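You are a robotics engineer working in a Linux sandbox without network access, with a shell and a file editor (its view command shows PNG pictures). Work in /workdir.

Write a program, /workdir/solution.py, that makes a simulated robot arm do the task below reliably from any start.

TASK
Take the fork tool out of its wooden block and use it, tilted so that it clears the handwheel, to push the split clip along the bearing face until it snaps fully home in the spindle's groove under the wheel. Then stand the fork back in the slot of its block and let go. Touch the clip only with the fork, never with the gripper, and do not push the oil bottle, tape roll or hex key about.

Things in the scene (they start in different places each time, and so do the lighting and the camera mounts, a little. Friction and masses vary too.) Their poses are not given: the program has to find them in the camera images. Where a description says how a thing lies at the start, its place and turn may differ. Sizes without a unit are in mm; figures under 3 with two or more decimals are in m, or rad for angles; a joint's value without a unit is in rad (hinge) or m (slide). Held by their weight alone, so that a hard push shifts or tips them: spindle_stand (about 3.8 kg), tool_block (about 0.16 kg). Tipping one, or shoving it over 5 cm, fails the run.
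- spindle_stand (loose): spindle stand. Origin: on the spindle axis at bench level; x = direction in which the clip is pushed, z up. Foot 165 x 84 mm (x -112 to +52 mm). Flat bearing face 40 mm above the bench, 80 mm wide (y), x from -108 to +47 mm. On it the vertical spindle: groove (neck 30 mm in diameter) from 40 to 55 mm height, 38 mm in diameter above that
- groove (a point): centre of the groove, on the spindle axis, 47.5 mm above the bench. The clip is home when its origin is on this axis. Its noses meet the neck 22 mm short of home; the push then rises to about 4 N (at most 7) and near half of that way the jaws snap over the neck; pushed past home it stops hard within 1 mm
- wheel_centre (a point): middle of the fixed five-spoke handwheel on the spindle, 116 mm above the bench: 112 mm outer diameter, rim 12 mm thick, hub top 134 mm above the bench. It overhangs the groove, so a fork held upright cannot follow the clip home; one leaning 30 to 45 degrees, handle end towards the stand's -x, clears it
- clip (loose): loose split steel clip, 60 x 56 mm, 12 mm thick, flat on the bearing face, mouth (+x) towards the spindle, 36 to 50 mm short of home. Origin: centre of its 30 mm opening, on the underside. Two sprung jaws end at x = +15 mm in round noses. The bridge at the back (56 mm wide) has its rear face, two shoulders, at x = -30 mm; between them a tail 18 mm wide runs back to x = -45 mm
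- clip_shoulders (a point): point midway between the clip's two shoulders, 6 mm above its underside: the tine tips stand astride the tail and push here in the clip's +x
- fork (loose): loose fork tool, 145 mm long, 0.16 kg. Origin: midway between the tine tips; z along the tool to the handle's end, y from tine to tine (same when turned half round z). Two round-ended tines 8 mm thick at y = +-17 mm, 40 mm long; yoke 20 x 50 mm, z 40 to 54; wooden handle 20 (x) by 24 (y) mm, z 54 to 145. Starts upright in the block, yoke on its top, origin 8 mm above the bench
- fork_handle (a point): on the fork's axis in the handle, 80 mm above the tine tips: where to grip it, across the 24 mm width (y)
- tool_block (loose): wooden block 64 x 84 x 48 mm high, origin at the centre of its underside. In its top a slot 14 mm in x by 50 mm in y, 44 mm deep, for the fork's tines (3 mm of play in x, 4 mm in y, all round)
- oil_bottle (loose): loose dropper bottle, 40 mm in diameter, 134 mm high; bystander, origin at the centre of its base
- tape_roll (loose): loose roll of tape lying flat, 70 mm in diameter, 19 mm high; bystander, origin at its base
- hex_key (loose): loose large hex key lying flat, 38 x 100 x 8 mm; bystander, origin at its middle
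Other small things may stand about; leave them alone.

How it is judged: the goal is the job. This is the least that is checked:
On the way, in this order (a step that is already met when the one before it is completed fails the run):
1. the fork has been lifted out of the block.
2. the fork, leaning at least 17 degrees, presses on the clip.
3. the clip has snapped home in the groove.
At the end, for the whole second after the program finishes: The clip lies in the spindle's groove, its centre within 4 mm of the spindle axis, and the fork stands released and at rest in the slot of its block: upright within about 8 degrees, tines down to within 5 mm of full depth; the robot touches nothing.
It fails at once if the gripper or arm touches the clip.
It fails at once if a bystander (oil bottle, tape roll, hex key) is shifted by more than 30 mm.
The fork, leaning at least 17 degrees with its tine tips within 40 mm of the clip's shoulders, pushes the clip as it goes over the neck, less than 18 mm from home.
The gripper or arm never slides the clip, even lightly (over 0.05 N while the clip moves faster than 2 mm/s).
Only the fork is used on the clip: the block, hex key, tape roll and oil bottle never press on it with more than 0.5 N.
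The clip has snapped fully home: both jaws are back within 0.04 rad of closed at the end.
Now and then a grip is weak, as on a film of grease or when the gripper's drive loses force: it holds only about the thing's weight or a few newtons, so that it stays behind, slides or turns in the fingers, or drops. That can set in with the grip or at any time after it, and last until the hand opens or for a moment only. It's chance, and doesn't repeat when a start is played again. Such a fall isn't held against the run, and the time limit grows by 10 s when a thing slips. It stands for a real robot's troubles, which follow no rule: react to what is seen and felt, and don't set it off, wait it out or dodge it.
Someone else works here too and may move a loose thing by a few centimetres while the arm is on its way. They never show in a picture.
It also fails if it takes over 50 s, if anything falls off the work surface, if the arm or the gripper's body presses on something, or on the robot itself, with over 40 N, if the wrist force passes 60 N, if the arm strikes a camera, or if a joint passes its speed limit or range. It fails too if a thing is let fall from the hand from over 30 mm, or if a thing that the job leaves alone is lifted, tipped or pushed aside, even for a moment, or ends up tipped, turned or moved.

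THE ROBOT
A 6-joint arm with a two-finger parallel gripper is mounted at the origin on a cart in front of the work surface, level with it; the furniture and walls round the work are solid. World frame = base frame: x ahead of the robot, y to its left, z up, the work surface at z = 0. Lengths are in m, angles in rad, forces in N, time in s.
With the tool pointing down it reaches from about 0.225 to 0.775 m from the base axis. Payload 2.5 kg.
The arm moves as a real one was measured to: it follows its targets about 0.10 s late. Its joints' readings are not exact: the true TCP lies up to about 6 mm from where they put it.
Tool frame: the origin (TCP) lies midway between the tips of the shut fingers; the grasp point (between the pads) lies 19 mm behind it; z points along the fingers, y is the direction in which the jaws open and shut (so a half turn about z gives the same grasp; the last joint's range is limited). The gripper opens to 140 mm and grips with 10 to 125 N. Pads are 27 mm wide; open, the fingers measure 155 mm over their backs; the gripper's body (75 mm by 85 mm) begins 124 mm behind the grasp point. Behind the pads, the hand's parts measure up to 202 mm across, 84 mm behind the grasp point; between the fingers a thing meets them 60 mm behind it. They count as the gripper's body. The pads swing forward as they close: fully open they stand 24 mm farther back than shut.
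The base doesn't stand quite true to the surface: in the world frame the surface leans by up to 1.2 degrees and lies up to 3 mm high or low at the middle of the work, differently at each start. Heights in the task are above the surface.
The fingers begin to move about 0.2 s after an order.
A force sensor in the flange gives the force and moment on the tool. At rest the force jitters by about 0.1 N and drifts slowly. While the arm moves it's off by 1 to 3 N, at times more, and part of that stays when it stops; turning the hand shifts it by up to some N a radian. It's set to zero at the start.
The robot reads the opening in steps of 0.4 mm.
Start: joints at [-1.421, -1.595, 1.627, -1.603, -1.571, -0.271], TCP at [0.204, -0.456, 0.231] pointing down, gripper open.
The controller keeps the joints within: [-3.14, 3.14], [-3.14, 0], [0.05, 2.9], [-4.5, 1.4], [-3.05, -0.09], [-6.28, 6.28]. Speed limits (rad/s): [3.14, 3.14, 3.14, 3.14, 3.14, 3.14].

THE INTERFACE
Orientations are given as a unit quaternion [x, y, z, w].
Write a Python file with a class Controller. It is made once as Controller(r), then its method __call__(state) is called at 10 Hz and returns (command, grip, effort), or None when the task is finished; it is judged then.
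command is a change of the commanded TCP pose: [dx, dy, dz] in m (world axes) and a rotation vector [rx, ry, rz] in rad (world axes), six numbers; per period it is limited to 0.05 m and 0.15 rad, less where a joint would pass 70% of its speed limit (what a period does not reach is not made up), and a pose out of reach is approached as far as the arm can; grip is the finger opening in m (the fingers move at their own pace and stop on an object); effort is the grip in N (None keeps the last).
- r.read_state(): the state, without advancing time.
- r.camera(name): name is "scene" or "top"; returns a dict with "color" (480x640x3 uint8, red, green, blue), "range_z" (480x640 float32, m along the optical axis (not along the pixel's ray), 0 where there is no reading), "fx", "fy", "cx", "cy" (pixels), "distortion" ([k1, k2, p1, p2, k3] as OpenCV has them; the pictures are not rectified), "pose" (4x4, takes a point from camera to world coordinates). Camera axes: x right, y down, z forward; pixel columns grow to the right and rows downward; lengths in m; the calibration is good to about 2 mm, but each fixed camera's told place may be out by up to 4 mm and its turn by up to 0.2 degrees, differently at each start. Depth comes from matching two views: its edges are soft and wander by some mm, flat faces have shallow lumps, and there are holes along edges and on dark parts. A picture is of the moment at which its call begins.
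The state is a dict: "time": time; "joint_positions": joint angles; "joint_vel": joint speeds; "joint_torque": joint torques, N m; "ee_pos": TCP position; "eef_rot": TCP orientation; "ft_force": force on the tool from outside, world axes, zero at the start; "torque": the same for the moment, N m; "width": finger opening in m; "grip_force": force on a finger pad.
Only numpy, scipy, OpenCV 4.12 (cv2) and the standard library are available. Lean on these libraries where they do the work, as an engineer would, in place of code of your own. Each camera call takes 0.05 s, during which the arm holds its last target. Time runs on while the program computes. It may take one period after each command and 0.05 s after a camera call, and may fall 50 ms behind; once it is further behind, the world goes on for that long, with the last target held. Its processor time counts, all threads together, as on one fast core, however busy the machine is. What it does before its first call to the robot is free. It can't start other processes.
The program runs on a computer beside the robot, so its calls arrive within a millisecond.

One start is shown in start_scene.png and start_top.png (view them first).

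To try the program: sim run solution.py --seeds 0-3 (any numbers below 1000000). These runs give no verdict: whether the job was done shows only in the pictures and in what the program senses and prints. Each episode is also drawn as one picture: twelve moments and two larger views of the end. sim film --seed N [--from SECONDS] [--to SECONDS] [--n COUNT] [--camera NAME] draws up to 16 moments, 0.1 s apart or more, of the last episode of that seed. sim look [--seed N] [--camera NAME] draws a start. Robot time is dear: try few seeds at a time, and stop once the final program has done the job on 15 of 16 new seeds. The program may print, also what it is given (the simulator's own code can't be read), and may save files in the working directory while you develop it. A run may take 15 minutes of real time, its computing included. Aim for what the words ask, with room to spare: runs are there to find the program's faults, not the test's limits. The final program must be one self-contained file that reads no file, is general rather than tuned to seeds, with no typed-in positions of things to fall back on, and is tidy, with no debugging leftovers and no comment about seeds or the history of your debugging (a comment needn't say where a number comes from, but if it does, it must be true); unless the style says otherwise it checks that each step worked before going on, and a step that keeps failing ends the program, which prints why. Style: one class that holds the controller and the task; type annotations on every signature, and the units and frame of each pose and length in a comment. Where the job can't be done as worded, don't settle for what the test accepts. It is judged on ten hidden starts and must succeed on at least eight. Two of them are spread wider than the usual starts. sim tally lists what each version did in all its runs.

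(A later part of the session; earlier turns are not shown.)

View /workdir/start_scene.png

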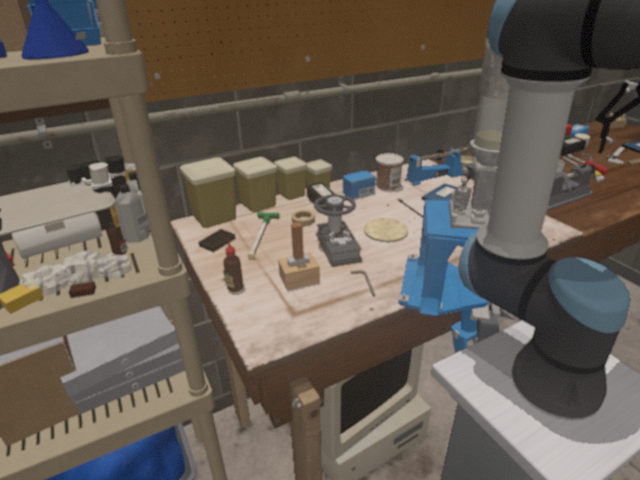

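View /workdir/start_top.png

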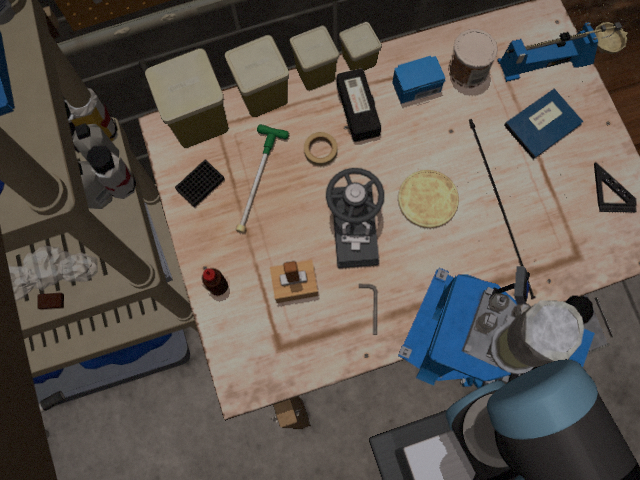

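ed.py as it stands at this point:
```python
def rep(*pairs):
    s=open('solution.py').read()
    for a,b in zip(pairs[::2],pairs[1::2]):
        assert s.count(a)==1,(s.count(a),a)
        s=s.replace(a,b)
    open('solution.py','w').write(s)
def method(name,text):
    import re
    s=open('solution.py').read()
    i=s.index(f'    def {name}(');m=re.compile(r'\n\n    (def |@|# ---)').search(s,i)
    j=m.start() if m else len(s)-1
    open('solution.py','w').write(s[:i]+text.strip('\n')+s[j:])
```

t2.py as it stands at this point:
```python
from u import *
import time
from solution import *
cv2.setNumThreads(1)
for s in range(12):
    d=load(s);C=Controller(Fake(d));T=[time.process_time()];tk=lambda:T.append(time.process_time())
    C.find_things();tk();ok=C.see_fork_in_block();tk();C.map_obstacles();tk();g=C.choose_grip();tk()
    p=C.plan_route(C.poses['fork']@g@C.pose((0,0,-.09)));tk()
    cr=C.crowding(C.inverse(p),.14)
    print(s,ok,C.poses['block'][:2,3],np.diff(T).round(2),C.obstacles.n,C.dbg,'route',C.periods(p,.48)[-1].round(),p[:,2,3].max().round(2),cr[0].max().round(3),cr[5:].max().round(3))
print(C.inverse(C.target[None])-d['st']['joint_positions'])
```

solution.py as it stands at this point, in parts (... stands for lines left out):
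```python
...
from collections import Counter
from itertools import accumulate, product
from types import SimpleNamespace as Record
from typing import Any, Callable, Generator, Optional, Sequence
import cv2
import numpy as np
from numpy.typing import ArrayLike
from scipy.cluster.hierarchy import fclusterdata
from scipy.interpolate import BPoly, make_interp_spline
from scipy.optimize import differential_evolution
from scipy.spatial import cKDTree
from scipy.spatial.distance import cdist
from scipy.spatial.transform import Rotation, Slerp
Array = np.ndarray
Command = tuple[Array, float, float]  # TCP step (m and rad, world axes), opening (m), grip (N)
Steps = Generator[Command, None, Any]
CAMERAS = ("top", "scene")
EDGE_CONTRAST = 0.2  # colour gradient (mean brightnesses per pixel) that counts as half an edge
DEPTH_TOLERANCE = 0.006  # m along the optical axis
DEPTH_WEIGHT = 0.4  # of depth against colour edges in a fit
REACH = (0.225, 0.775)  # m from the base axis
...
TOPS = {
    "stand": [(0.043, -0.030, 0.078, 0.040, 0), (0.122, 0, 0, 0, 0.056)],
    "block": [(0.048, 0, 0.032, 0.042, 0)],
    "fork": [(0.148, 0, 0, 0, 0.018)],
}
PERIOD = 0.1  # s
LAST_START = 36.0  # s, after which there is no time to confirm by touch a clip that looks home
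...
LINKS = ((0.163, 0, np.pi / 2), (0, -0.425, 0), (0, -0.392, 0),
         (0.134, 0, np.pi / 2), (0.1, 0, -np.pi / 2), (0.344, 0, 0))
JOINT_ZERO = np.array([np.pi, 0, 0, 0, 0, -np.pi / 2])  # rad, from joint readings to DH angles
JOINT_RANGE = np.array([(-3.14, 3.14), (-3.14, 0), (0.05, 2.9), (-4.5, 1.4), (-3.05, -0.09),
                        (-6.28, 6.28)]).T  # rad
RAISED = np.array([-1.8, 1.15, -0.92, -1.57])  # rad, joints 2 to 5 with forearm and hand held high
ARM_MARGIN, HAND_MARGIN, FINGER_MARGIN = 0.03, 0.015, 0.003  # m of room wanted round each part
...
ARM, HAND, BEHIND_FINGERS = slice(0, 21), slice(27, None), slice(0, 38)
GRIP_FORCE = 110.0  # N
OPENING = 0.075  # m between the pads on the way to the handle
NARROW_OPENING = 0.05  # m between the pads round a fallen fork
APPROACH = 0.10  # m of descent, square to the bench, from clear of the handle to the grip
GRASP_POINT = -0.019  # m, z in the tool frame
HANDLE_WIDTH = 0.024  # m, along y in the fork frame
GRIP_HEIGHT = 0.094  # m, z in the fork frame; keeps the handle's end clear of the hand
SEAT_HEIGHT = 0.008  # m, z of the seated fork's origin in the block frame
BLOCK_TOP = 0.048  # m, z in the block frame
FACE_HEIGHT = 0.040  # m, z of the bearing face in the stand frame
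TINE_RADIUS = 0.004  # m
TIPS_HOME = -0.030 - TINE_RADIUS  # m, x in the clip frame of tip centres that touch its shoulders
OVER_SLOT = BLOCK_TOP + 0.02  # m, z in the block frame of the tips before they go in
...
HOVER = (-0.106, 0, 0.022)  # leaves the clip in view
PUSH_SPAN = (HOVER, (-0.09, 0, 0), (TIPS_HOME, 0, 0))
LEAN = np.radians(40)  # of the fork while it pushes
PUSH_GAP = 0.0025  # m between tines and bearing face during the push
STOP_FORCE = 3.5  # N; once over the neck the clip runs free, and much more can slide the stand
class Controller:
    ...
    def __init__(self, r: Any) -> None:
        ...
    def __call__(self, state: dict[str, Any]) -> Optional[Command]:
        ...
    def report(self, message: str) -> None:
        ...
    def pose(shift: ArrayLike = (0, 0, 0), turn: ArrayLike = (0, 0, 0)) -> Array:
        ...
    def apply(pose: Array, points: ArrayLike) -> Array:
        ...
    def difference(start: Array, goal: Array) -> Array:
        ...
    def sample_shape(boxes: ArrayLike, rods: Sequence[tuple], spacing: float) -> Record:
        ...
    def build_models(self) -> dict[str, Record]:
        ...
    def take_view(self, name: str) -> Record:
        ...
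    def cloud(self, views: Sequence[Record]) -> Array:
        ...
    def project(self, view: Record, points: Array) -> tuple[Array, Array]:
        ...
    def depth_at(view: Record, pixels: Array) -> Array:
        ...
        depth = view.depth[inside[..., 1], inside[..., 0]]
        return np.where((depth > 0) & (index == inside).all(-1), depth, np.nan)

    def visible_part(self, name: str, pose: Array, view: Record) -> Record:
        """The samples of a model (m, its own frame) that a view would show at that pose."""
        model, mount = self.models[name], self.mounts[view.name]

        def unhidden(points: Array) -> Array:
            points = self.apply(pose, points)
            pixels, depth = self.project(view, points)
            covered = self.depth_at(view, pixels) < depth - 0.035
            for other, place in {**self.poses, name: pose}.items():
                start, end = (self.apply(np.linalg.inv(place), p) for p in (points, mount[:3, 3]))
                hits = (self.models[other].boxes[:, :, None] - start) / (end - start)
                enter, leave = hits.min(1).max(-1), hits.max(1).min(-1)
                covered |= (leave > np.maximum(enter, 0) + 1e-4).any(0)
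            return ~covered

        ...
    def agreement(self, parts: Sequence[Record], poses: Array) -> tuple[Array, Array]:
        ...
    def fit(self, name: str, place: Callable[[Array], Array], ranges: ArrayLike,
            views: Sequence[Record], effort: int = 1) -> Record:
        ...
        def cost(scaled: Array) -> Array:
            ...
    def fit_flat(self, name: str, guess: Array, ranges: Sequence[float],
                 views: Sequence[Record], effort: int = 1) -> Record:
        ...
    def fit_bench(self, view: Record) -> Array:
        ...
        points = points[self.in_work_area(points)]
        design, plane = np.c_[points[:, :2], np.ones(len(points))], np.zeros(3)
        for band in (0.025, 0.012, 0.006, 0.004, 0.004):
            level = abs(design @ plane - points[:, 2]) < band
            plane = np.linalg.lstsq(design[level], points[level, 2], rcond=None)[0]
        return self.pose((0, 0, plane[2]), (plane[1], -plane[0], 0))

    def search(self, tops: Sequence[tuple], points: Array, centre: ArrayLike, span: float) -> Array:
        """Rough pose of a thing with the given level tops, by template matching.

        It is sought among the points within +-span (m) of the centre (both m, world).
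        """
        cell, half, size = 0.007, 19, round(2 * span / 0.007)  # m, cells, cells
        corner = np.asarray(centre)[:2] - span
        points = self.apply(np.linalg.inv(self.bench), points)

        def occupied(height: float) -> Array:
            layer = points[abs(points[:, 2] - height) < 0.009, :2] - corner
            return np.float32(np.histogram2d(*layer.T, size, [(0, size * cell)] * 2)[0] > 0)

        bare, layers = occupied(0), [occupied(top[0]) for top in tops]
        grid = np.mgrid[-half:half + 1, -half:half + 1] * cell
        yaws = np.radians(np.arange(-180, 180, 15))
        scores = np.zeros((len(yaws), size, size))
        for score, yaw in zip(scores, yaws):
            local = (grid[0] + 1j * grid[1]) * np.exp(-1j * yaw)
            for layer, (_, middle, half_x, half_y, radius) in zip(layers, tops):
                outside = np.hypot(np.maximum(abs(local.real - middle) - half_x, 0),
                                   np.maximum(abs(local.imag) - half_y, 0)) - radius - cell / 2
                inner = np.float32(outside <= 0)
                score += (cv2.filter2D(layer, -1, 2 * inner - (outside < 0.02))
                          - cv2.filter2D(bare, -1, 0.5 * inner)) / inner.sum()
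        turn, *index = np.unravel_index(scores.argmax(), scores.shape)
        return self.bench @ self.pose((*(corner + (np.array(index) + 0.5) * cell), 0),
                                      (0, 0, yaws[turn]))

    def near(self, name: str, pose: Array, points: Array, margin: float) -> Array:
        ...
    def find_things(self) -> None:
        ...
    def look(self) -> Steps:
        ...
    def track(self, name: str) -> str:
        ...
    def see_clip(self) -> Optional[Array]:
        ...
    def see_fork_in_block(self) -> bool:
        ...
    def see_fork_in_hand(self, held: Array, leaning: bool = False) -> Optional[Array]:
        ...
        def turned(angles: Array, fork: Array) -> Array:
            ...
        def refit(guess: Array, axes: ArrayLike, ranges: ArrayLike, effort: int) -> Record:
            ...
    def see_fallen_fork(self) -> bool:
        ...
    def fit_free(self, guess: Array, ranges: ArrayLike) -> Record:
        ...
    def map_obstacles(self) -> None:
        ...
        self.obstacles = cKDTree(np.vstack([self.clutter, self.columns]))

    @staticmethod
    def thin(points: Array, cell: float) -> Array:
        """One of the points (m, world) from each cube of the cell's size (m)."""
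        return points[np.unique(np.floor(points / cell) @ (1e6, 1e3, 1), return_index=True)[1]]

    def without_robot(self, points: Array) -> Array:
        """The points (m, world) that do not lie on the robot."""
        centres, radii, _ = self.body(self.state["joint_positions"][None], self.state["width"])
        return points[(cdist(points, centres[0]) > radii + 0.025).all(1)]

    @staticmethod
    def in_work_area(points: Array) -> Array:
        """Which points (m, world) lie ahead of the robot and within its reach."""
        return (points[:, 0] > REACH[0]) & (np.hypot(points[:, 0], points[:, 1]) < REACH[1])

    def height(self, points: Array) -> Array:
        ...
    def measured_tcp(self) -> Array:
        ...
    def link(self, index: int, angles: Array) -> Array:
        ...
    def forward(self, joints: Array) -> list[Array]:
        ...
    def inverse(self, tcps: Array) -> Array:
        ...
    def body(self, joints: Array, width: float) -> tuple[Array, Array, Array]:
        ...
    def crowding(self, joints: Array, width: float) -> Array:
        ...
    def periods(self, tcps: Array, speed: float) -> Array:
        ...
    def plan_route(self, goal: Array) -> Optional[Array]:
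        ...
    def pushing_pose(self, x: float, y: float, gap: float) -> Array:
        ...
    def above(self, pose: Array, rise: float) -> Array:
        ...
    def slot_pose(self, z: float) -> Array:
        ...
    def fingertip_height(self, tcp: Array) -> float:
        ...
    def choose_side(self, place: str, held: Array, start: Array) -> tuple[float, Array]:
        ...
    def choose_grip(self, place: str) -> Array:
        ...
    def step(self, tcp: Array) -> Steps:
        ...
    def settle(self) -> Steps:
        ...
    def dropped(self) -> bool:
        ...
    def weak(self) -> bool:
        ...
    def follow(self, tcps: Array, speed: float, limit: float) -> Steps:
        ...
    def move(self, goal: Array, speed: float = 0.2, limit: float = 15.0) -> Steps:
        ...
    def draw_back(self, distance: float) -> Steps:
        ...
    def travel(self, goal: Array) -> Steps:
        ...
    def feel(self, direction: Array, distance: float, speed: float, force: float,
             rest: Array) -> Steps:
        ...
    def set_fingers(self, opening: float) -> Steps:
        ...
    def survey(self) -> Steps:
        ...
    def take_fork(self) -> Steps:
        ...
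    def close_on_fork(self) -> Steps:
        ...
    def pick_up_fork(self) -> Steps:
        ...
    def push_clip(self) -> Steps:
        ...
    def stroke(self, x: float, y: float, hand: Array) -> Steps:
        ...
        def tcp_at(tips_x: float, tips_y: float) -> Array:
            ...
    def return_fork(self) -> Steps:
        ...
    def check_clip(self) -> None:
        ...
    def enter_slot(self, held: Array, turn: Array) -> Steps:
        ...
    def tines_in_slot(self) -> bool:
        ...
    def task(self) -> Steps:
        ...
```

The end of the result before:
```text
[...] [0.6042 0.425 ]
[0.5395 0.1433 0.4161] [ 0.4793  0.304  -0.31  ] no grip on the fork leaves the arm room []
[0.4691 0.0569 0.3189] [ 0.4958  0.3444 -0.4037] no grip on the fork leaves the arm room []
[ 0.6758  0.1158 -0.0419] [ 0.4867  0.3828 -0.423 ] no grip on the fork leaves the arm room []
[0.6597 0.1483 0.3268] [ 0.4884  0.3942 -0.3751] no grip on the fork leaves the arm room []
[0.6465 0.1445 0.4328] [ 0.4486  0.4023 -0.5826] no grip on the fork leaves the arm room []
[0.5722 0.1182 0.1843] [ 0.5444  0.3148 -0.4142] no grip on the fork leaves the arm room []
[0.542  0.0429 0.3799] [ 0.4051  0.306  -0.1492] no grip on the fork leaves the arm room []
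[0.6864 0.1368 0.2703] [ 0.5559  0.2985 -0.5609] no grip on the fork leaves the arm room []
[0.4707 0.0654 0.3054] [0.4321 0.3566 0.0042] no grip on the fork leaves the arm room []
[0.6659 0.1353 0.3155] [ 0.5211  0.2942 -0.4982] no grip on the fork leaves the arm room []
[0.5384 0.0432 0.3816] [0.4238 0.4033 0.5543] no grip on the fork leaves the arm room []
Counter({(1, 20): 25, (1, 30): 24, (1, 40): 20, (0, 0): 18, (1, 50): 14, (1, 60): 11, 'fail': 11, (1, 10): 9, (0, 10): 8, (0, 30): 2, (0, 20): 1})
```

```bash
cd /workdir; sed -n 1,115p solution.py; echo ...; sed -n '/def find_things/,/def see_fork_in_hand/p' solution.py; sed -n '/--- motion/,$p' solution.py
```

```text
"""Take the fork from its block, push the split clip home with it and stand it back.

Lengths are in m, angles in rad, forces in N and times in s. A pose is a 4x4 matrix that takes
points from a thing's own frame (as the task defines it) to the world, unless a comment says
otherwise. The bench frame is the world frame tilted and raised onto the measured work surface.
"""
from collections import Counter
from itertools import accumulate, product
from types import SimpleNamespace as Record
from typing import Any, Callable, Generator, Optional, Sequence

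import cv2
import numpy as np
from numpy.typing import ArrayLike
from scipy.cluster.hierarchy import fclusterdata
from scipy.interpolate import BPoly, make_interp_spline
from scipy.optimize import differential_evolution
from scipy.spatial import cKDTree
from scipy.spatial.distance import cdist
from scipy.spatial.transform import Rotation, Slerp

Array = np.ndarray
Command = tuple[Array, float, float]  # TCP step (m and rad, world axes), opening (m), grip (N)
Steps = Generator[Command, None, Any]

CAMERAS = ("top", "scene")
EDGE_CONTRAST = 0.2  # colour gradient (mean brightnesses per pixel) that counts as half an edge
DEPTH_TOLERANCE = 0.006  # m along the optical axis
DEPTH_WEIGHT = 0.4  # of depth against colour edges in a fit
REACH = (0.225, 0.775)  # m from the base axis
# Level tops as rounded rectangles: height above the bench, then in the thing's frame the middle's
# x, half sizes in x and y and the radius added all round (m).
TOPS = {
    "stand": [(0.043, -0.030, 0.078, 0.040, 0), (0.122, 0, 0, 0, 0.056)],
    "block": [(0.048, 0, 0.032, 0.042, 0)],
    "fork": [(0.148, 0, 0, 0, 0.018)],
}

PERIOD = 0.1  # s
LAST_START = 36.0  # s, after which there is no time to confirm by touch a clip that looks home
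# Denavit-Hartenberg d (m), a (m) and alpha (rad) of the arm, a UR5e; the last d reaches the TCP.
LINKS = ((0.163, 0, np.pi / 2), (0, -0.425, 0), (0, -0.392, 0),
         (0.134, 0, np.pi / 2), (0.1, 0, -np.pi / 2), (0.344, 0, 0))
JOINT_ZERO = np.array([np.pi, 0, 0, 0, 0, -np.pi / 2])  # rad, from joint readings to DH angles
JOINT_RANGE = np.array([(-3.14, 3.14), (-3.14, 0), (0.05, 2.9), (-4.5, 1.4), (-3.05, -0.09),
                        (-6.28, 6.28)]).T  # rad
RAISED = np.array([-1.8, 1.15, -0.92, -1.57])  # rad, joints 2 to 5 with forearm and hand held high
ARM_MARGIN, HAND_MARGIN, FINGER_MARGIN = 0.03, 0.015, 0.003  # m of room wanted round each part
# Groups among the spheres of Controller.body: shoulder to forearm, last wrist onward, and
# everything short of the fingers.
ARM, HAND, BEHIND_FINGERS = slice(0, 21), slice(27, None), slice(0, 38)

GRIP_FORCE = 110.0  # N
OPENING = 0.075  # m between the pads on the way to the handle
NARROW_OPENING = 0.05  # m between the pads round a fallen fork
APPROACH = 0.10  # m of descent, square to the bench, from clear of the handle to the grip
GRASP_POINT = -0.019  # m, z in the tool frame
HANDLE_WIDTH = 0.024  # m, along y in the fork frame
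GRIP_HEIGHT = 0.094  # m, z in the fork frame; keeps the handle's end clear of the hand
SEAT_HEIGHT = 0.008  # m, z of the seated fork's origin in the block frame
BLOCK_TOP = 0.048  # m, z in the block frame
FACE_HEIGHT = 0.040  # m, z of the bearing face in the stand frame
TINE_RADIUS = 0.004  # m
TIPS_HOME = -0.030 - TINE_RADIUS  # m, x in the clip frame of tip centres that touch its shoulders
OVER_SLOT = BLOCK_TOP + 0.02  # m, z in the block frame of the tips before they go in
# Places of the tine tips: x and y in the stand frame and the gap to the bearing face (m).
HOVER = (-0.106, 0, 0.022)  # leaves the clip in view
PUSH_SPAN = (HOVER, (-0.09, 0, 0), (TIPS_HOME, 0, 0))
LEAN = np.radians(40)  # of the fork while it pushes
PUSH_GAP = 0.0025  # m between tines and bearing face during the push
STOP_FORCE = 3.5  # N; once over the neck the clip runs free, and much more can slide the stand


class Controller:
    """Perception, motion planning and the task, which runs as a generator of commands."""

    def __init__(self, r: Any) -> None:
        self.robot = r
        self.rng = np.random.default_rng(0)
        self.models = self.build_models()
        self.rays: dict[str, Array] = {}  # per camera: pixel rays at unit depth, camera frame
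        self.mounts: dict[str, Array] = {}  # per camera: its pose
        self.views: list[Record] = []  # latest picture of each camera
        self.bench = np.eye(4)  # pose of the bench frame
        self.poses: dict[str, Array] = {}  # poses of stand, clip, block and fork as last seen
        self.clutter = np.zeros((0, 3))  # points (m, world) seen above the bench
        self.columns = np.zeros((0, 3))  # points (m, world) that fill the space under tall things
        self.obstacles = cKDTree(self.clutter)  # both together
        self.first_cloud = cKDTree(self.clutter)  # all points (m, world) seen at the start
        self.state = r.read_state()
        self.target = self.measured_tcp()  # commanded pose of the TCP
        self.opening = OPENING  # m, commanded
        self.held: Optional[Array] = None  # pose of the fork in the tool frame, while it is held
        self.slipped = False  # the fork has moved in the present grip
        self.lost = True  # the fork's place is not known
        self.strokes = 0  # pushes begun
        self.shoved = 0.0  # m by which the pushes have shifted the stand
        self.clip_home = False
        self.misses = 0  # tries on which the tines have missed the slot
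        self.steps = self.task()

    def __call__(self, state: dict[str, Any]) -> Optional[Command]:
        self.state = state
        try:
            return next(self.steps, None)
        except RuntimeError as error:
            self.report(f"giving up: {error}")
            return None

    def report(self, message: str) -> None:
        print(f"{self.state['time']:5.1f} s  {message}")

    # ---------------------------------------------------------------- geometry

    @staticmethod
...
    def find_things(self) -> None:
        """Find the bench, stand and block, and correct the two cameras to agree on them."""
        self.views = [self.take_view(name) for name in CAMERAS]
        benches = [self.fit_bench(view) for view in self.views]
        self.bench = benches[0]
        for name, bench in zip(CAMERAS, benches):
            self.mounts[name] = self.bench @ np.linalg.inv(bench) @ self.mounts[name]
        points = self.cloud(self.views)
        points = points[np.hypot(points[:, 0], points[:, 1]) < REACH[1] + 0.08]
        ahead = (REACH[1] - 0.1, 0)
        stand = self.search(TOPS["stand"], points, ahead, 0.64)
        block = self.search(TOPS["block"] + TOPS["fork"],
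                            points[~self.near("stand", stand, points, 0.015)], ahead, 0.64)
        seen = np.array([[self.fit_flat(name, rough, (0.015, 0.015, 0.25), [view]).pose
                          for name, rough in (("stand", stand), ("block", block))]
                         for view in self.views])
        errors = (seen[..., :3, 3] - seen[..., :3, 3].mean(0)).mean(1)
        for name, error in zip(CAMERAS, errors):
            self.mounts[name] = self.pose(-error) @ self.mounts[name]
        for name, pose in zip(("stand", "block"), self.pose(-errors[0]) @ seen[0]):
            self.poses[name] = self.fit_flat(name, pose, (0.004, 0.004, 0.05), self.views).pose
        self.first_cloud = cKDTree(self.cloud(self.views))

    def look(self) -> Steps:
        """Let the arm come to rest and take fresh pictures."""
        yield from self.settle()
        self.views = [self.take_view(name) for name in CAMERAS]
        self.poses["hand"] = self.target
        if self.held is not None:
            self.poses["fork"] = self.target @ self.held

    def track(self, name: str) -> str:
        """Refit the stand or block in the latest pictures: "in place", "moved" or "not seen"."""
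        before = self.poses[name]
        found = self.fit_flat(name, before, (0.008, 0.008, 0.1), self.views)
        if (found.outline < 0.45 or found.surface < 0.55
                or np.linalg.norm(self.difference(before, found.pose)[:3]) > 0.003):
            rough = self.fit_flat(name, before, (0.07, 0.07, 0.6), self.views, effort=5).pose
            other = self.fit_flat(name, rough, (0.012, 0.012, 0.2), self.views)
            found = max(found, other, key=lambda fit: fit.score)
        if found.surface < 0.4:
            return "not seen"
        self.poses[name] = found.pose
        change = self.difference(before, found.pose)
        return "moved" if np.linalg.norm(change[:3]) > 0.008 or abs(change[5]) > 0.1 else "in place"

    def see_clip(self) -> Optional[Array]:
        """The clip's pose in the stand frame, or None if the pictures do not show it clearly."""
        stand, fits = self.poses["stand"], []
        for x in (-0.042, -0.012):  # m, stand frame: in the open, and under the wheel
            rough = self.fit_flat("clip", stand @ self.pose((x, 0, FACE_HEIGHT)),
                                  (0.017, 0.014, 0.3), self.views, effort=2)
            fits.append(self.fit_flat("clip", rough.pose, (0.004, 0.004, 0.1), self.views))
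        found = max(fits, key=lambda fit: fit.score)
        if found.outline < 0.36 or found.surface < 0.6:
            return None
        self.poses["clip"] = found.pose
        return np.linalg.inv(stand) @ found.pose

    def see_fork_in_block(self) -> bool:
        """Look for the fork standing in the block; True if it is there."""
        found = self.fit_flat("fork", self.slot_pose(SEAT_HEIGHT), (0.004, 0.005, 0.03), self.views)
        if found.outline < 0.33 or found.surface < 0.42:
            return False
        self.poses["fork"] = found.pose
        return True

    def see_fork_in_hand(self, held: Array, leaning: bool = False) -> Optional[Array]:
    # ---------------------------------------------------------------- motion

    def step(self, tcp: Array) -> Steps:
        """Command a TCP pose for one period."""
        change, self.target = self.difference(self.target, tcp), tcp
        yield change, self.opening, GRIP_FORCE

    def settle(self) -> Steps:
        """Hold the target until the arm has caught up with it."""
        for _ in range(6):
            lag = np.linalg.norm(self.target[:3, 3] - self.state["ee_pos"])
            if lag < 0.001 and abs(self.state["joint_vel"]).max() < 0.015:
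                break
            yield from self.step(self.target)

    def dropped(self) -> bool:
        """Whether the fingers have shut on nothing while they should hold the fork."""
        return self.held is not None and self.state["width"] < 0.012

    def weak(self) -> bool:
        """Whether the pads press with much less than the force ordered."""
        return self.state["grip_force"] < 0.3 * GRIP_FORCE

    def follow(self, tcps: Array, speed: float, limit: float) -> Steps:
        """Follow TCP poses at the speed (m/s); False if the force changes by the limit (N)."""
        marks = self.periods(tcps, speed)
        path = make_interp_spline(marks, tcps[:, :3, 3], k=1)
        turns = Slerp(marks, Rotation.from_matrix(tcps[:, :3, :3]))
        ramp = int(np.clip(np.sqrt(30 * speed * min(marks[-1], 2)), 1, 5))
        pace = np.convolve(np.ones(max(int(np.ceil(marks[-1])), ramp - 1)), np.ones(ramp))
        force, trail = self.state["ft_force"], [self.target] * 3
        for mark in np.minimum(np.cumsum(pace) / pace.sum(), 1) * marks[-1]:
            trail.append(self.pose(path(mark), turns(mark).as_rotvec()))
            yield from self.step(trail[-1])
            if self.dropped():
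                return False
            if np.linalg.norm(self.state["ft_force"] - force) > limit:
                self.report("the hand met something on its way")
                for tcp in trail[-2:-5:-1]:
                    yield from self.step(tcp)
                return False
        return True

    def move(self, goal: Array, speed: float = 0.2, limit: float = 15.0) -> Steps:
        """Go straight to a TCP pose at the speed (m/s); False if stopped by the limit (N)."""
        change = np.linspace(0, 1, 8)[:, None] * self.difference(self.target, goal)
        tcps = self.pose(turn=change[:, 3:]) @ self.target
        tcps[:, :3, 3] = self.target[:3, 3] + change[:, :3]
        return (yield from self.follow(tcps, speed, limit))

    def draw_back(self, distance: float) -> Steps:
        """Raise the hand by the distance (m), or as far as there is room."""
        tcps = np.array([self.above(self.target, rise) for rise in np.linspace(0, distance, 8)])
        crowding = self.crowding(self.inverse(tcps), self.opening)[:, BEHIND_FINGERS].max(1)
        clear = np.maximum.accumulate(crowding) <= max(crowding[0], 0.8 * ARM_MARGIN)
        yield from self.move(tcps[clear][-1])

    def travel(self, goal: Array) -> Steps:
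        """Go round the obstacles to a TCP pose; False if stopped on the way."""
        route, speed = self.plan_route(goal), 0.45 if self.held is None else 0.22  # m/s
        if route is None:
            self.report("found no clear way for the arm")
            return False
        return (yield from self.follow(route, speed, 25))

    def feel(self, direction: Array, distance: float, speed: float, force: float,
             rest: Array) -> Steps:
        """Creep up to a distance (m) at a speed (m/s) along a unit direction (world).

        True once the resistance (N) has risen by `force` over the reading `rest` (N, world).
        """
        for _ in range(int(np.ceil(distance / (speed * PERIOD)))):
            yield from self.step(self.pose(direction * speed * PERIOD) @ self.target)
            if (rest - self.state["ft_force"]) @ direction > force:
                return True
            if self.dropped():
                break
        return False

    def set_fingers(self, opening: float) -> Steps:
        """Order an opening (m) and wait until the fingers stand still."""
        self.opening = opening
        for count in range(20):
            width = self.state["width"]
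            yield from self.step(self.target)
            if count >= 3 and abs(self.state["width"] - width) < 0.0005:
                break

    # ---------------------------------------------------------------- the task

    def survey(self) -> Steps:
        """Take the open hand out of the cameras' way and find the fork anew."""
        self.held, self.lost = None, True
        yield from self.set_fingers(NARROW_OPENING)
        yield from self.draw_back(0.04)
        bearing = np.arctan2(self.poses["stand"][1, 3], self.poses["stand"][0, 3])
        joints = np.r_[bearing - 0.9, RAISED, self.state["joint_positions"][5]]
        yield from self.travel(self.forward(joints[None])[-1][0])
        yield from self.look()
        self.track("stand")
        self.track("block")
        if not (self.see_fork_in_block() or self.see_fallen_fork()):
            return "the fork is nowhere to be seen"
        self.map_obstacles()
        self.lost = False
        return None

    def take_fork(self) -> Steps:
        """Grip the fork in its block and lift it out."""
        self.opening = OPENING
        grip = self.choose_grip("stand")
        for go, short in ((self.travel, APPROACH), (self.move, 0.0)):
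            arrived = yield from go(self.above(self.poses["fork"] @ grip, short))
            yield from self.look()
            block = self.track("block")
            self.lost = not self.see_fork_in_block()
            if block != "in place" or self.lost or not arrived:
                self.map_obstacles()
                yield from self.draw_back(APPROACH - short)
                return f"the hand is not at the fork (block {block})"
        if not (yield from self.close_on_fork()):
            yield from self.draw_back(APPROACH)
            return "the fingers have no firm hold"
        yield from self.move(self.above(self.target, OVER_SLOT - SEAT_HEIGHT), 0.1)
        yield from self.look()
        self.track("block")
        held = self.see_fork_in_hand(self.held)
        if held is None or self.slipped:
            return "the fork has not come up with the hand"
        self.held = held
        self.track("stand")
        self.map_obstacles()
        return None

    def close_on_fork(self) -> Steps:
        """Shut the fingers; True if they hold the handle firmly, and otherwise they open again."""
        opening = self.opening
        yield from self.set_fingers(0.0)
        if 0.015 < self.state["width"] < 0.029 and not self.weak():
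            self.held, self.slipped = np.linalg.inv(self.target) @ self.poses["fork"], False
            return True
        yield from self.set_fingers(opening)
        return False

    def pick_up_fork(self) -> Steps:
        """Pick the fork up from where it fell, in a grip that serves to stand it in the block."""
        self.opening, self.lost = NARROW_OPENING, True
        tcp, up = self.poses["fork"] @ self.choose_grip("block"), self.bench[:3, 2]
        if not ((yield from self.travel(self.above(tcp, APPROACH)))
                and (yield from self.move(self.above(tcp, 0.009), 0.1, 8))):
            return "the way to the fork was blocked"
        yield from self.settle()
        descent = 0.016 if self.fingertip_height(tcp) < 0.008 else 0.009
        if (yield from self.feel(-up, descent, 0.012, 3.0, self.state["ft_force"])):
            yield from self.step(self.above(self.measured_tcp(), 0.005))
        if not (yield from self.close_on_fork()):
            return "the fingers have no firm hold"
        self.lost, self.slipped = False, True
        yield from self.move(self.above(tcp, APPROACH), 0.12)
        yield from self.look()
        held = self.see_fork_in_hand(self.held, leaning=True)
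        if held is None:
            return "the fork has not come up with the hand"
        self.held = held
        self.map_obstacles()
        return None

    def push_clip(self) -> Steps:
        """Bring the leaning fork behind the clip, push the clip home and draw back."""
        _, turn = self.choose_side("stand", self.held, self.target)
        hover = self.pushing_pose(*HOVER) @ turn
        if not (yield from self.travel(hover @ np.linalg.inv(self.held))):
            return "the fork did not get to the stand"
        yield from self.look()
        stand = self.track("stand")
        held = self.see_fork_in_hand(self.held, leaning=True)
        if self.slipped or self.weak():
            return "the grip has given way"
        if stand != "in place":
            self.map_obstacles()
            return f"stand {stand}"
        clip = self.see_clip()
        if clip is None and not self.strokes:
            return "the clip is not to be seen"
        # A clip that an earlier push has left hidden under the wheel is in line with the spindle.
        x, y, _ = self.apply(np.eye(4) if clip is None else clip, (TIPS_HOME - 0.007, 0, 0))[0]
        hand = turn @ np.linalg.inv(held)
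        self.strokes += 1
        fault = yield from self.stroke(min(x, -0.07), y, hand)
        if not (yield from self.move(self.pushing_pose(*HOVER) @ hand, 0.1, 25)):
            return "the fork did not come away"
        yield from self.look()
        before = self.poses["stand"]
        self.track("stand")
        self.shoved += np.linalg.norm(self.difference(before, self.poses["stand"])[:3])
        after = self.see_fork_in_hand(held, leaning=True)
        self.map_obstacles()
        if self.slipped or np.linalg.norm((self.target @ (after - held))[:2, 3]) > 0.004:
            self.slipped = True
            return "the grip has given way"
        self.clip_home = fault is None
        if fault and self.shoved > 0.025:
            raise RuntimeError("the stand slides before the clip does")
        self.slipped = fault is not None and self.strokes % 2 == 0  # failed twice: grip anew
        return fault

    def stroke(self, x: float, y: float, hand: Array) -> Steps:
        """Feel for the bearing face at x, y (m, stand frame), then push on to the hard stop.

        `hand` is the TCP's pose in the frame of the fork as `pushing_pose` places it.
        """
        ahead, _, up = self.poses["stand"][:3, :3].T
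        yield from self.move(self.pushing_pose(x, y, 0.02) @ hand, 0.08, 6)
        yield from self.move(self.pushing_pose(x, y, 0.006) @ hand, 0.03, 3)
        yield from self.settle()
        if not (yield from self.feel(-up, 0.018, 0.01, 1.8, self.state["ft_force"])):
            return "the tines did not meet the bearing face"
        # The error in height that the touch shows lies along the top camera's line of sight.
        level = (self.measured_tcp() - self.pushing_pose(x, y, 0) @ hand)[:3, 3] @ up
        sight = self.mounts["top"][:3, 3] - self.pushing_pose(x, y, 0)[:3, 3]
        correction = self.pose(level * sight / (sight @ up))

        def tcp_at(tips_x: float, tips_y: float) -> Array:
            return correction @ self.pushing_pose(tips_x, tips_y, PUSH_GAP) @ hand

        yield from self.step(tcp_at(x, y))
        yield from self.settle()
        rest = self.state["ft_force"]
        for short, speed in ((0.024, 0.03), (0.004, 0.02)):  # m from home, m/s
            if not (yield from self.move(tcp_at(TIPS_HOME - short, 0), speed, 10)):
                return "the push was stopped early"
        stopped = yield from self.feel(ahead, 0.011, 0.008, STOP_FORCE, rest)
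        beyond = (self.measured_tcp() - tcp_at(TIPS_HOME, 0))[:3, 3] @ ahead
        yield from self.step(self.pose(-0.003 * ahead) @ self.target)
        if not (stopped and -0.0035 < beyond < 0.005):
            return "there was no hard stop at home"
        self.report(f"hard stop {1000 * beyond:+.1f} mm from where home was seen")
        return None

    def return_fork(self) -> Steps:
        """Stand the fork in the slot, let go and draw back."""
        held = self.held
        _, turn = self.choose_side("block", held, self.target)
        if not self.tines_in_slot():
            for _ in range(3):
                goal = self.slot_pose(OVER_SLOT) @ turn
                if not (yield from self.travel(goal @ np.linalg.inv(self.held))):
                    return "the fork did not get to the block"
                yield from self.look()
                block = self.track("block")
                held = self.see_fork_in_hand(self.held)
                if held is None or block == "not seen":
                    return "the fork or the block is not to be seen"
                error = self.difference(self.poses["fork"], self.slot_pose(OVER_SLOT) @ turn)
                if np.linalg.norm(error[:3]) < 0.015 and np.linalg.norm(error[3:]) < 0.1:
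                    break
            if not (yield from self.enter_slot(held, turn)):
                self.misses += 1
                return "the tines missed the slot"
        up = self.bench[:3, 2]
        descent = self.height(self.poses["fork"][:3, 3]) - SEAT_HEIGHT - 0.005
        yield from self.move(self.above(self.target, -max(descent, 0)), 0.04, 8)
        yield from self.settle()
        yield from self.feel(-up, 0.012, 0.01, 2.0, self.state["ft_force"])
        yield from self.step(self.above(self.target, 0.002))
        self.held = None
        yield from self.set_fingers(OPENING)
        yield from self.draw_back(APPROACH)
        yield from self.look()
        self.track("block")
        self.lost = not self.see_fork_in_block()
        self.check_clip()
        return "the fork does not stand in the block" if self.lost else None

    def check_clip(self) -> None:
        """With the hand out of the way, check what was felt against what is seen of the clip."""
        clip = self.see_clip() if self.strokes and self.track("stand") != "not seen" else None
        if clip is None:
            return
        self.report(f"the clip is seen {1000 * clip[0, 3]:+.1f} mm from home")
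        if clip[0, 3] < -0.009:
            self.clip_home = False
        elif clip[0, 3] > -0.003 and self.state["time"] > LAST_START:
            self.clip_home = True

    def enter_slot(self, held: Array, turn: Array) -> Steps:
        """Start the tines into the slot; True if they are in, and otherwise they come up again.

        `held` is the fork's pose in the tool frame and `turn` its turn about its own axis.
        After a miss the aim shifts across the slot, the way in which the cameras judge worst.
        """
        aim = self.pose(((0, 0.003, -0.003)[self.misses % 3], 0, 0))
        hand = aim @ turn @ np.linalg.inv(held)
        yield from self.move(self.slot_pose(BLOCK_TOP + 0.007) @ hand, 0.06, 8)
        yield from self.settle()
        if not (yield from self.feel(-self.bench[:3, 2], 0.022, 0.02, 3.0, self.state["ft_force"])):
            yield from self.look()
            if self.see_fork_in_hand(held) is not None and self.tines_in_slot():
                return True
        yield from self.move(self.above(self.target, 0.022), 0.08, 30)
        self.poses["fork"] = self.target @ self.held
        return False

    def tines_in_slot(self) -> bool:
        """Whether the fork was last seen about upright with its tips well inside the slot."""
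        fork = np.linalg.inv(self.poses["block"]) @ self.poses["fork"]
        return (np.linalg.norm(fork[:2, 3]) < 0.012 and fork[2, 3] < BLOCK_TOP - 0.007
                and fork[2, 2] > 0.95)

    def task(self) -> Steps:
        """Run whichever step is due until the clip is home and the fork is back.

        Each step returns None if it worked, and otherwise what went wrong.
        """
        self.find_things()
        self.lost = not self.see_fork_in_block()
        if self.lost:
            raise RuntimeError("the fork is not to be seen in its block")
        self.map_obstacles()
        failures: Counter[str] = Counter()
        while True:
            if self.lost or self.dropped():
                action = self.survey
            elif self.held is not None:
                finished = self.clip_home or self.slipped or self.weak()
                action = self.return_fork if finished else self.push_clip
            elif not self.tines_in_slot():
                action = self.pick_up_fork
            elif not self.clip_home:
                action = self.take_fork
            else:
                self.report("the clip is home and the fork stands in its block")
                return
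            fault = yield from action()
            self.report(f"{action.__name__}: {fault or 'done'}")
            failures[action.__name__] += fault is not None
            if failures[action.__name__] >= 5:
                raise RuntimeError(f"{action.__name__} keeps failing: {fault}")
```

```bash
cd /workdir; export OMP_NUM_THREADS=1 OPENBLAS_NUM_THREADS=1; python3 - <<'E'
from ed import *
method('find_things','''
    def find_things(self) -> bool:
        """Find bench, stand, block and fork, and bring the cameras to agree; True if all is seen."""
        self.rays, self.poses = {}, {}
        self.views = [self.take_view(name) for name in CAMERAS]
        benches = [self.fit_bench(view) for view in self.views]
        self.bench = benches[0]
        for name, bench in zip(CAMERAS, benches):
            self.mounts[name] = self.bench @ np.linalg.inv(bench) @ self.mounts[name]
        points = self.cloud(self.views)
        points = points[np.hypot(points[:, 0], points[:, 1]) < SEARCH_RADIUS]
        stand = self.search(TOPS["stand"], points)
        block = self.search(TOPS["block"], points[~self.near("stand", stand, points, 0.015)])
        fits = [[self.fit_flat(name, rough, (0.015, 0.015, 0.25), [view])
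                 for name, rough in (("stand", stand), ("block", block))] for view in self.views]
        places = np.array([[fit.pose[:3, 3] for fit in row] for row in fits])
        clear = np.all([[fit.surface > 0.3 and fit.outline > 0.35 for fit in row] for row in fits], 0)
        errors = np.average(places - places.mean(0), axis=1, weights=clear + 1e-3)
        for name, error in zip(CAMERAS, errors):
            self.mounts[name] = self.pose(-error) @ self.mounts[name]
        for name, fit in zip(("stand", "block"), fits[0]):
            self.poses[name] = self.pose(-errors[0]) @ fit.pose
        self.first_cloud = cKDTree(self.cloud(self.views))
        return "not seen" not in (self.track("stand"), self.track("block")) and self.see_fork_in_block()
''')
rep('''points: Array, centre: ArrayLike, span: float) -> Array:
        """Rough pose of a thing with the given level tops, by template matching.

        It is sought among the points within +-span (m) of the centre (both m, world).
        """
        cell, half, size = 0.007, 19, round(2 * span / 0.007)  # m, cells, cells
        corner = np.asarray(centre)[:2] - span
''','''points: Array) -> Array:
        """Rough pose of the thing with these level tops among points (m, world), by template."""
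        cell, half = 0.007, 19  # m, and cells from the template's middle to its edge
        corner, size = np.array([0, -SEARCH_RADIUS]), round(2 * SEARCH_RADIUS / cell)  # m, cells
''',
'np.histogram2d(*layer.T, size, [(0, size * cell)] * 2)[0] > 0)','np.histogram2d(*layer.T, np.arange(size + 1) * cell)[0] > 0)[:size // 2]',
'np.zeros((len(yaws), size, size))','np.zeros((len(yaws), *bare.shape))',
'''    "block": [(0.048, 0, 0.032, 0.042, 0)],
    "fork": [(0.148, 0, 0, 0, 0.018)],
''','''    "block": [(0.048, 0, 0.032, 0.042, 0), (0.148, 0, 0, 0, 0.018)],  # top and fork handle
''','(0.122, 0, 0, 0, 0.056)],','(0.122, 0, 0, 0, 0.056)],  # face and wheel',
'# m from the base axis\n','# m from the base axis\nSEARCH_RADIUS = REACH[1] + 0.08  # m, takes in the whole of a thing at the edge of reach\n',
'''        self.find_things()
        self.lost = not self.see_fork_in_block()
        if self.lost:
            raise RuntimeError("the fork is not to be seen in its block")
''','''        if not any(self.find_things() for _ in range(3)):
            raise RuntimeError("the stand, or the fork in its block, is not to be seen")
''','self.lost = True  #','self.lost = False  #',
'''        return "not seen" not in (self.track("stand"), self.track("block")) and self.see_fork_in_block()''',
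'''        return ("not seen" not in (self.track("stand"), self.track("block"))
                and self.see_fork_in_block())''',
'[[fit.surface > 0.3 and fit.outline > 0.35 for fit in row] for row in fits], 0)','[[min(fit.surface, fit.outline) > 0.35 for fit in row] for row in fits], 0)',
'and bring the cameras to agree; True if all is seen.','and make the cameras agree; True if all is seen.',
'''                finished = self.clip_home or self.slipped or self.weak()
                action = self.return_fork if finished else''','''                put_back = self.clip_home or self.slipped or self.weak()
                action = self.return_fork if put_back else''')
E
sed -i 's/C.choose_grip()/C.choose_grip("stand")/; s/C.dbg/g[:3,2].round(2)/; s/C.find_things();tk();ok=C.see_fork_in_block()/ok=C.find_things()/' t2.py; python3 t2.py; awk 'length>100' solution.py; sim run solution.py --seeds 100-107
```

```text
0 True [0.4806 0.4034] [0.79 0.06 0.02 0.07] 21042 [-0. -0. -1.] route 24.0 0.4 0.037 0.035
1 True [0.4915 0.3955] [0.87 0.05 0.02 0.04] 22196 [ 0.  0. -1.] route 23.0 0.36 0.028 0.025
2 True [0.4891 0.3906] [0.79 0.06 0.02 0.05] 22221 [-0. -0. -1.] route 23.0 0.36 0.043 0.032
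3 True [0.5469 0.2978] [0.89 0.06 0.09 0.04] 22030 [ 0.    0.34 -0.94] route 21.0 0.33 0.04 0.033
4 True [0.4675 0.3293] [0.85 0.06 0.04 0.05] 22295 [-0.17 -0.   -0.98] route 21.0 0.35 0.029 0.027
5 True [0.3957 0.3853] [0.86 0.06 0.1  0.05] 22790 [-0.   -0.34 -0.94] route 23.0 0.36 0.04 0.03
6 True [0.4296 0.3784] [0.87 0.06 0.09 0.05] 22554 [ 0.    0.5  -0.87] route 25.0 0.39 0.015 0.014
7 True [0.4915 0.3108] [1.01 0.05 0.05 0.06] 22057 [ 0.17 -0.   -0.98] route 22.0 0.37 0.04 0.03
8 True [0.3668 0.3718] [0.85 0.06 0.13 0.06] 21600 [-0.   -0.64 -0.77] route 24.0 0.37 0.03 0.026
9 True [0.4632 0.3091] [0.8  0.06 0.11 0.08] 21640 [-0.   -0.5  -0.87] route 23.0 0.38 0.03 0.032
10 True [0.3635 0.3161] [0.86 0.05 0.03 0.05] 21833 [ 0.17 -0.   -0.98] route 22.0 0.38 0.025 0.022
11 True [0.5488 0.3187] [0.84 0.06 0.08 0.08] 22825 [-0.34  0.   -0.94] route 23.0 0.42 0.056 0.046
[[-0.     -0.     -0.0003  0.0003  0.     -0.    ]]
            return np.float32(np.histogram2d(*layer.T, np.arange(size + 1) * cell)[0] > 0)[:size // 2]
seed 100: ran (34.38 s, 4.18 s of it while the program computed)
  peaks (forces smoothed over 0.04 s; joint_speed as a share of its limit): {'wrist_N': 4.75, 'joint_speed': 0.49}
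  printed:
      6.8 s  the fork's tips have slipped by 27 mm
      6.8 s  take_fork: the fork has not come up with the hand
     13.5 s  return_fork: done
     16.9 s  take_fork: done
     24.3 s  hard stop +1.6 mm from where home was seen
     25.4 s  push_clip: done
     32.8 s  the clip is seen -3.2 mm from home
     32.8 s  return_fork: done
     32.8 s  the clip is home and the fork stands in its block
seed 101: ran (24.9 s, 2.8 s of it while the program computed)
  peaks (forces smoothed over 0.04 s; joint_speed as a share of its limit): {'wrist_N': 5.42, 'joint_speed': 0.39}
  printed:
      6.9 s  take_fork: done
     14.8 s  hard stop +0.5 mm from where home was seen
     15.9 s  push_clip: done
     23.3 s  return_fork: done
     23.3 s  the clip is home and the fork stands in its block
seed 102: ran (23.63 s, 3.13 s of it while the program computed)
  peaks (forces smoothed over 0.04 s; joint_speed as a share of its limit): {'wrist_N': 13.55, 'joint_speed': 0.49}
  printed:
      6.7 s  take_fork: done
     13.6 s  hard stop -0.2 mm from where home was seen
     14.7 s  push_clip: done
     22.1 s  return_fork: done
     22.1 s  the clip is home and the fork stands in its block
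seed 103: ran (24.32 s, 3.02 s of it while the program computed)
  peaks (forces smoothed over 0.04 s; joint_speed as a share of its limit): {'wrist_N': 8.51, 'joint_speed': 0.48}
  printed:
      6.6 s  take_fork: done
     13.9 s  hard stop -1.0 mm from where home was seen
     15.0 s  push_clip: done
     22.7 s  the clip is seen +3.3 mm from home
     22.7 s  return_fork: done
     22.7 s  the clip is home and the fork stands in its block
seed 104: ran (23.96 s, 3.46 s of it while the program computed)
  peaks (forces smoothed over 0.04 s; joint_speed as a share of its limit): {'wrist_N': 15.08, 'joint_speed': 0.49}
  printed:
      6.8 s  take_fork: done
     13.9 s  hard stop +1.3 mm from where home was seen
     15.0 s  push_clip: done
     22.3 s  the clip is seen +2.1 mm from home
     22.3 s  return_fork: done
     22.3 s  the clip is home and the fork stands in its block
seed 105: ran (23.75 s, 2.75 s of it while the program computed)
  peaks (forces smoothed over 0.04 s; joint_speed as a share of its limit): {'wrist_N': 5.6, 'joint_speed': 0.45}
  printed:
      6.7 s  take_fork: done
     13.8 s  hard stop -1.9 mm from where home was seen
     14.9 s  push_clip: done
     22.2 s  the clip is seen +0.5 mm from home
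     22.2 s  return_fork: done
     22.2 s  the clip is home and the fork stands in its block
seed 106: ran (37.98 s, 4.38 s of it while the program computed)
  peaks (forces smoothed over 0.04 s; joint_speed as a share of its limit): {'wrist_N': 6.02, 'joint_speed': 0.46}
  printed:
      6.5 s  the fork's tips have slipped by 8 mm
      6.5 s  take_fork: the fork has not come up with the hand
     13.0 s  return_fork: done
     16.3 s  take_fork: done
     26.4 s  hard stop +0.6 mm from where home was seen
     27.6 s  push_clip: done
     36.4 s  the clip is seen +1.9 mm from home
     36.4 s  return_fork: done
     36.4 s  the clip is home and the fork stands in its block
seed 107: ran (24.43 s, 2.83 s of it while the program computed)
  peaks (forces smoothed over 0.04 s; joint_speed as a share of its limit): {'wrist_N': 5.78, 'joint_speed': 0.47}
  printed:
      6.6 s  take_fork: done
     13.9 s  hard stop +1.3 mm from where home was seen
     15.1 s  push_clip: done
     22.9 s  return_fork: done
     22.9 s  the clip is home and the fork stands in its block
seed 100 drawn, picture: /workdir/pics/film_50_100.png
seed 101 drawn, picture: /workdir/pics/film_50_101.png
seed 102 drawn, picture: /workdir/pics/film_50_102.png
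seed 103 drawn, picture: /workdir/pics/film_50_103.png
seed 104 drawn, picture: /workdir/pics/film_50_104.png
seed 105 drawn, picture: /workdir/pics/film_50_105.png
seed 106 drawn, picture: /workdir/pics/film_50_106.png
seed 107 drawn, picture: /workdir/pics/film_50_107.png
8 run
```

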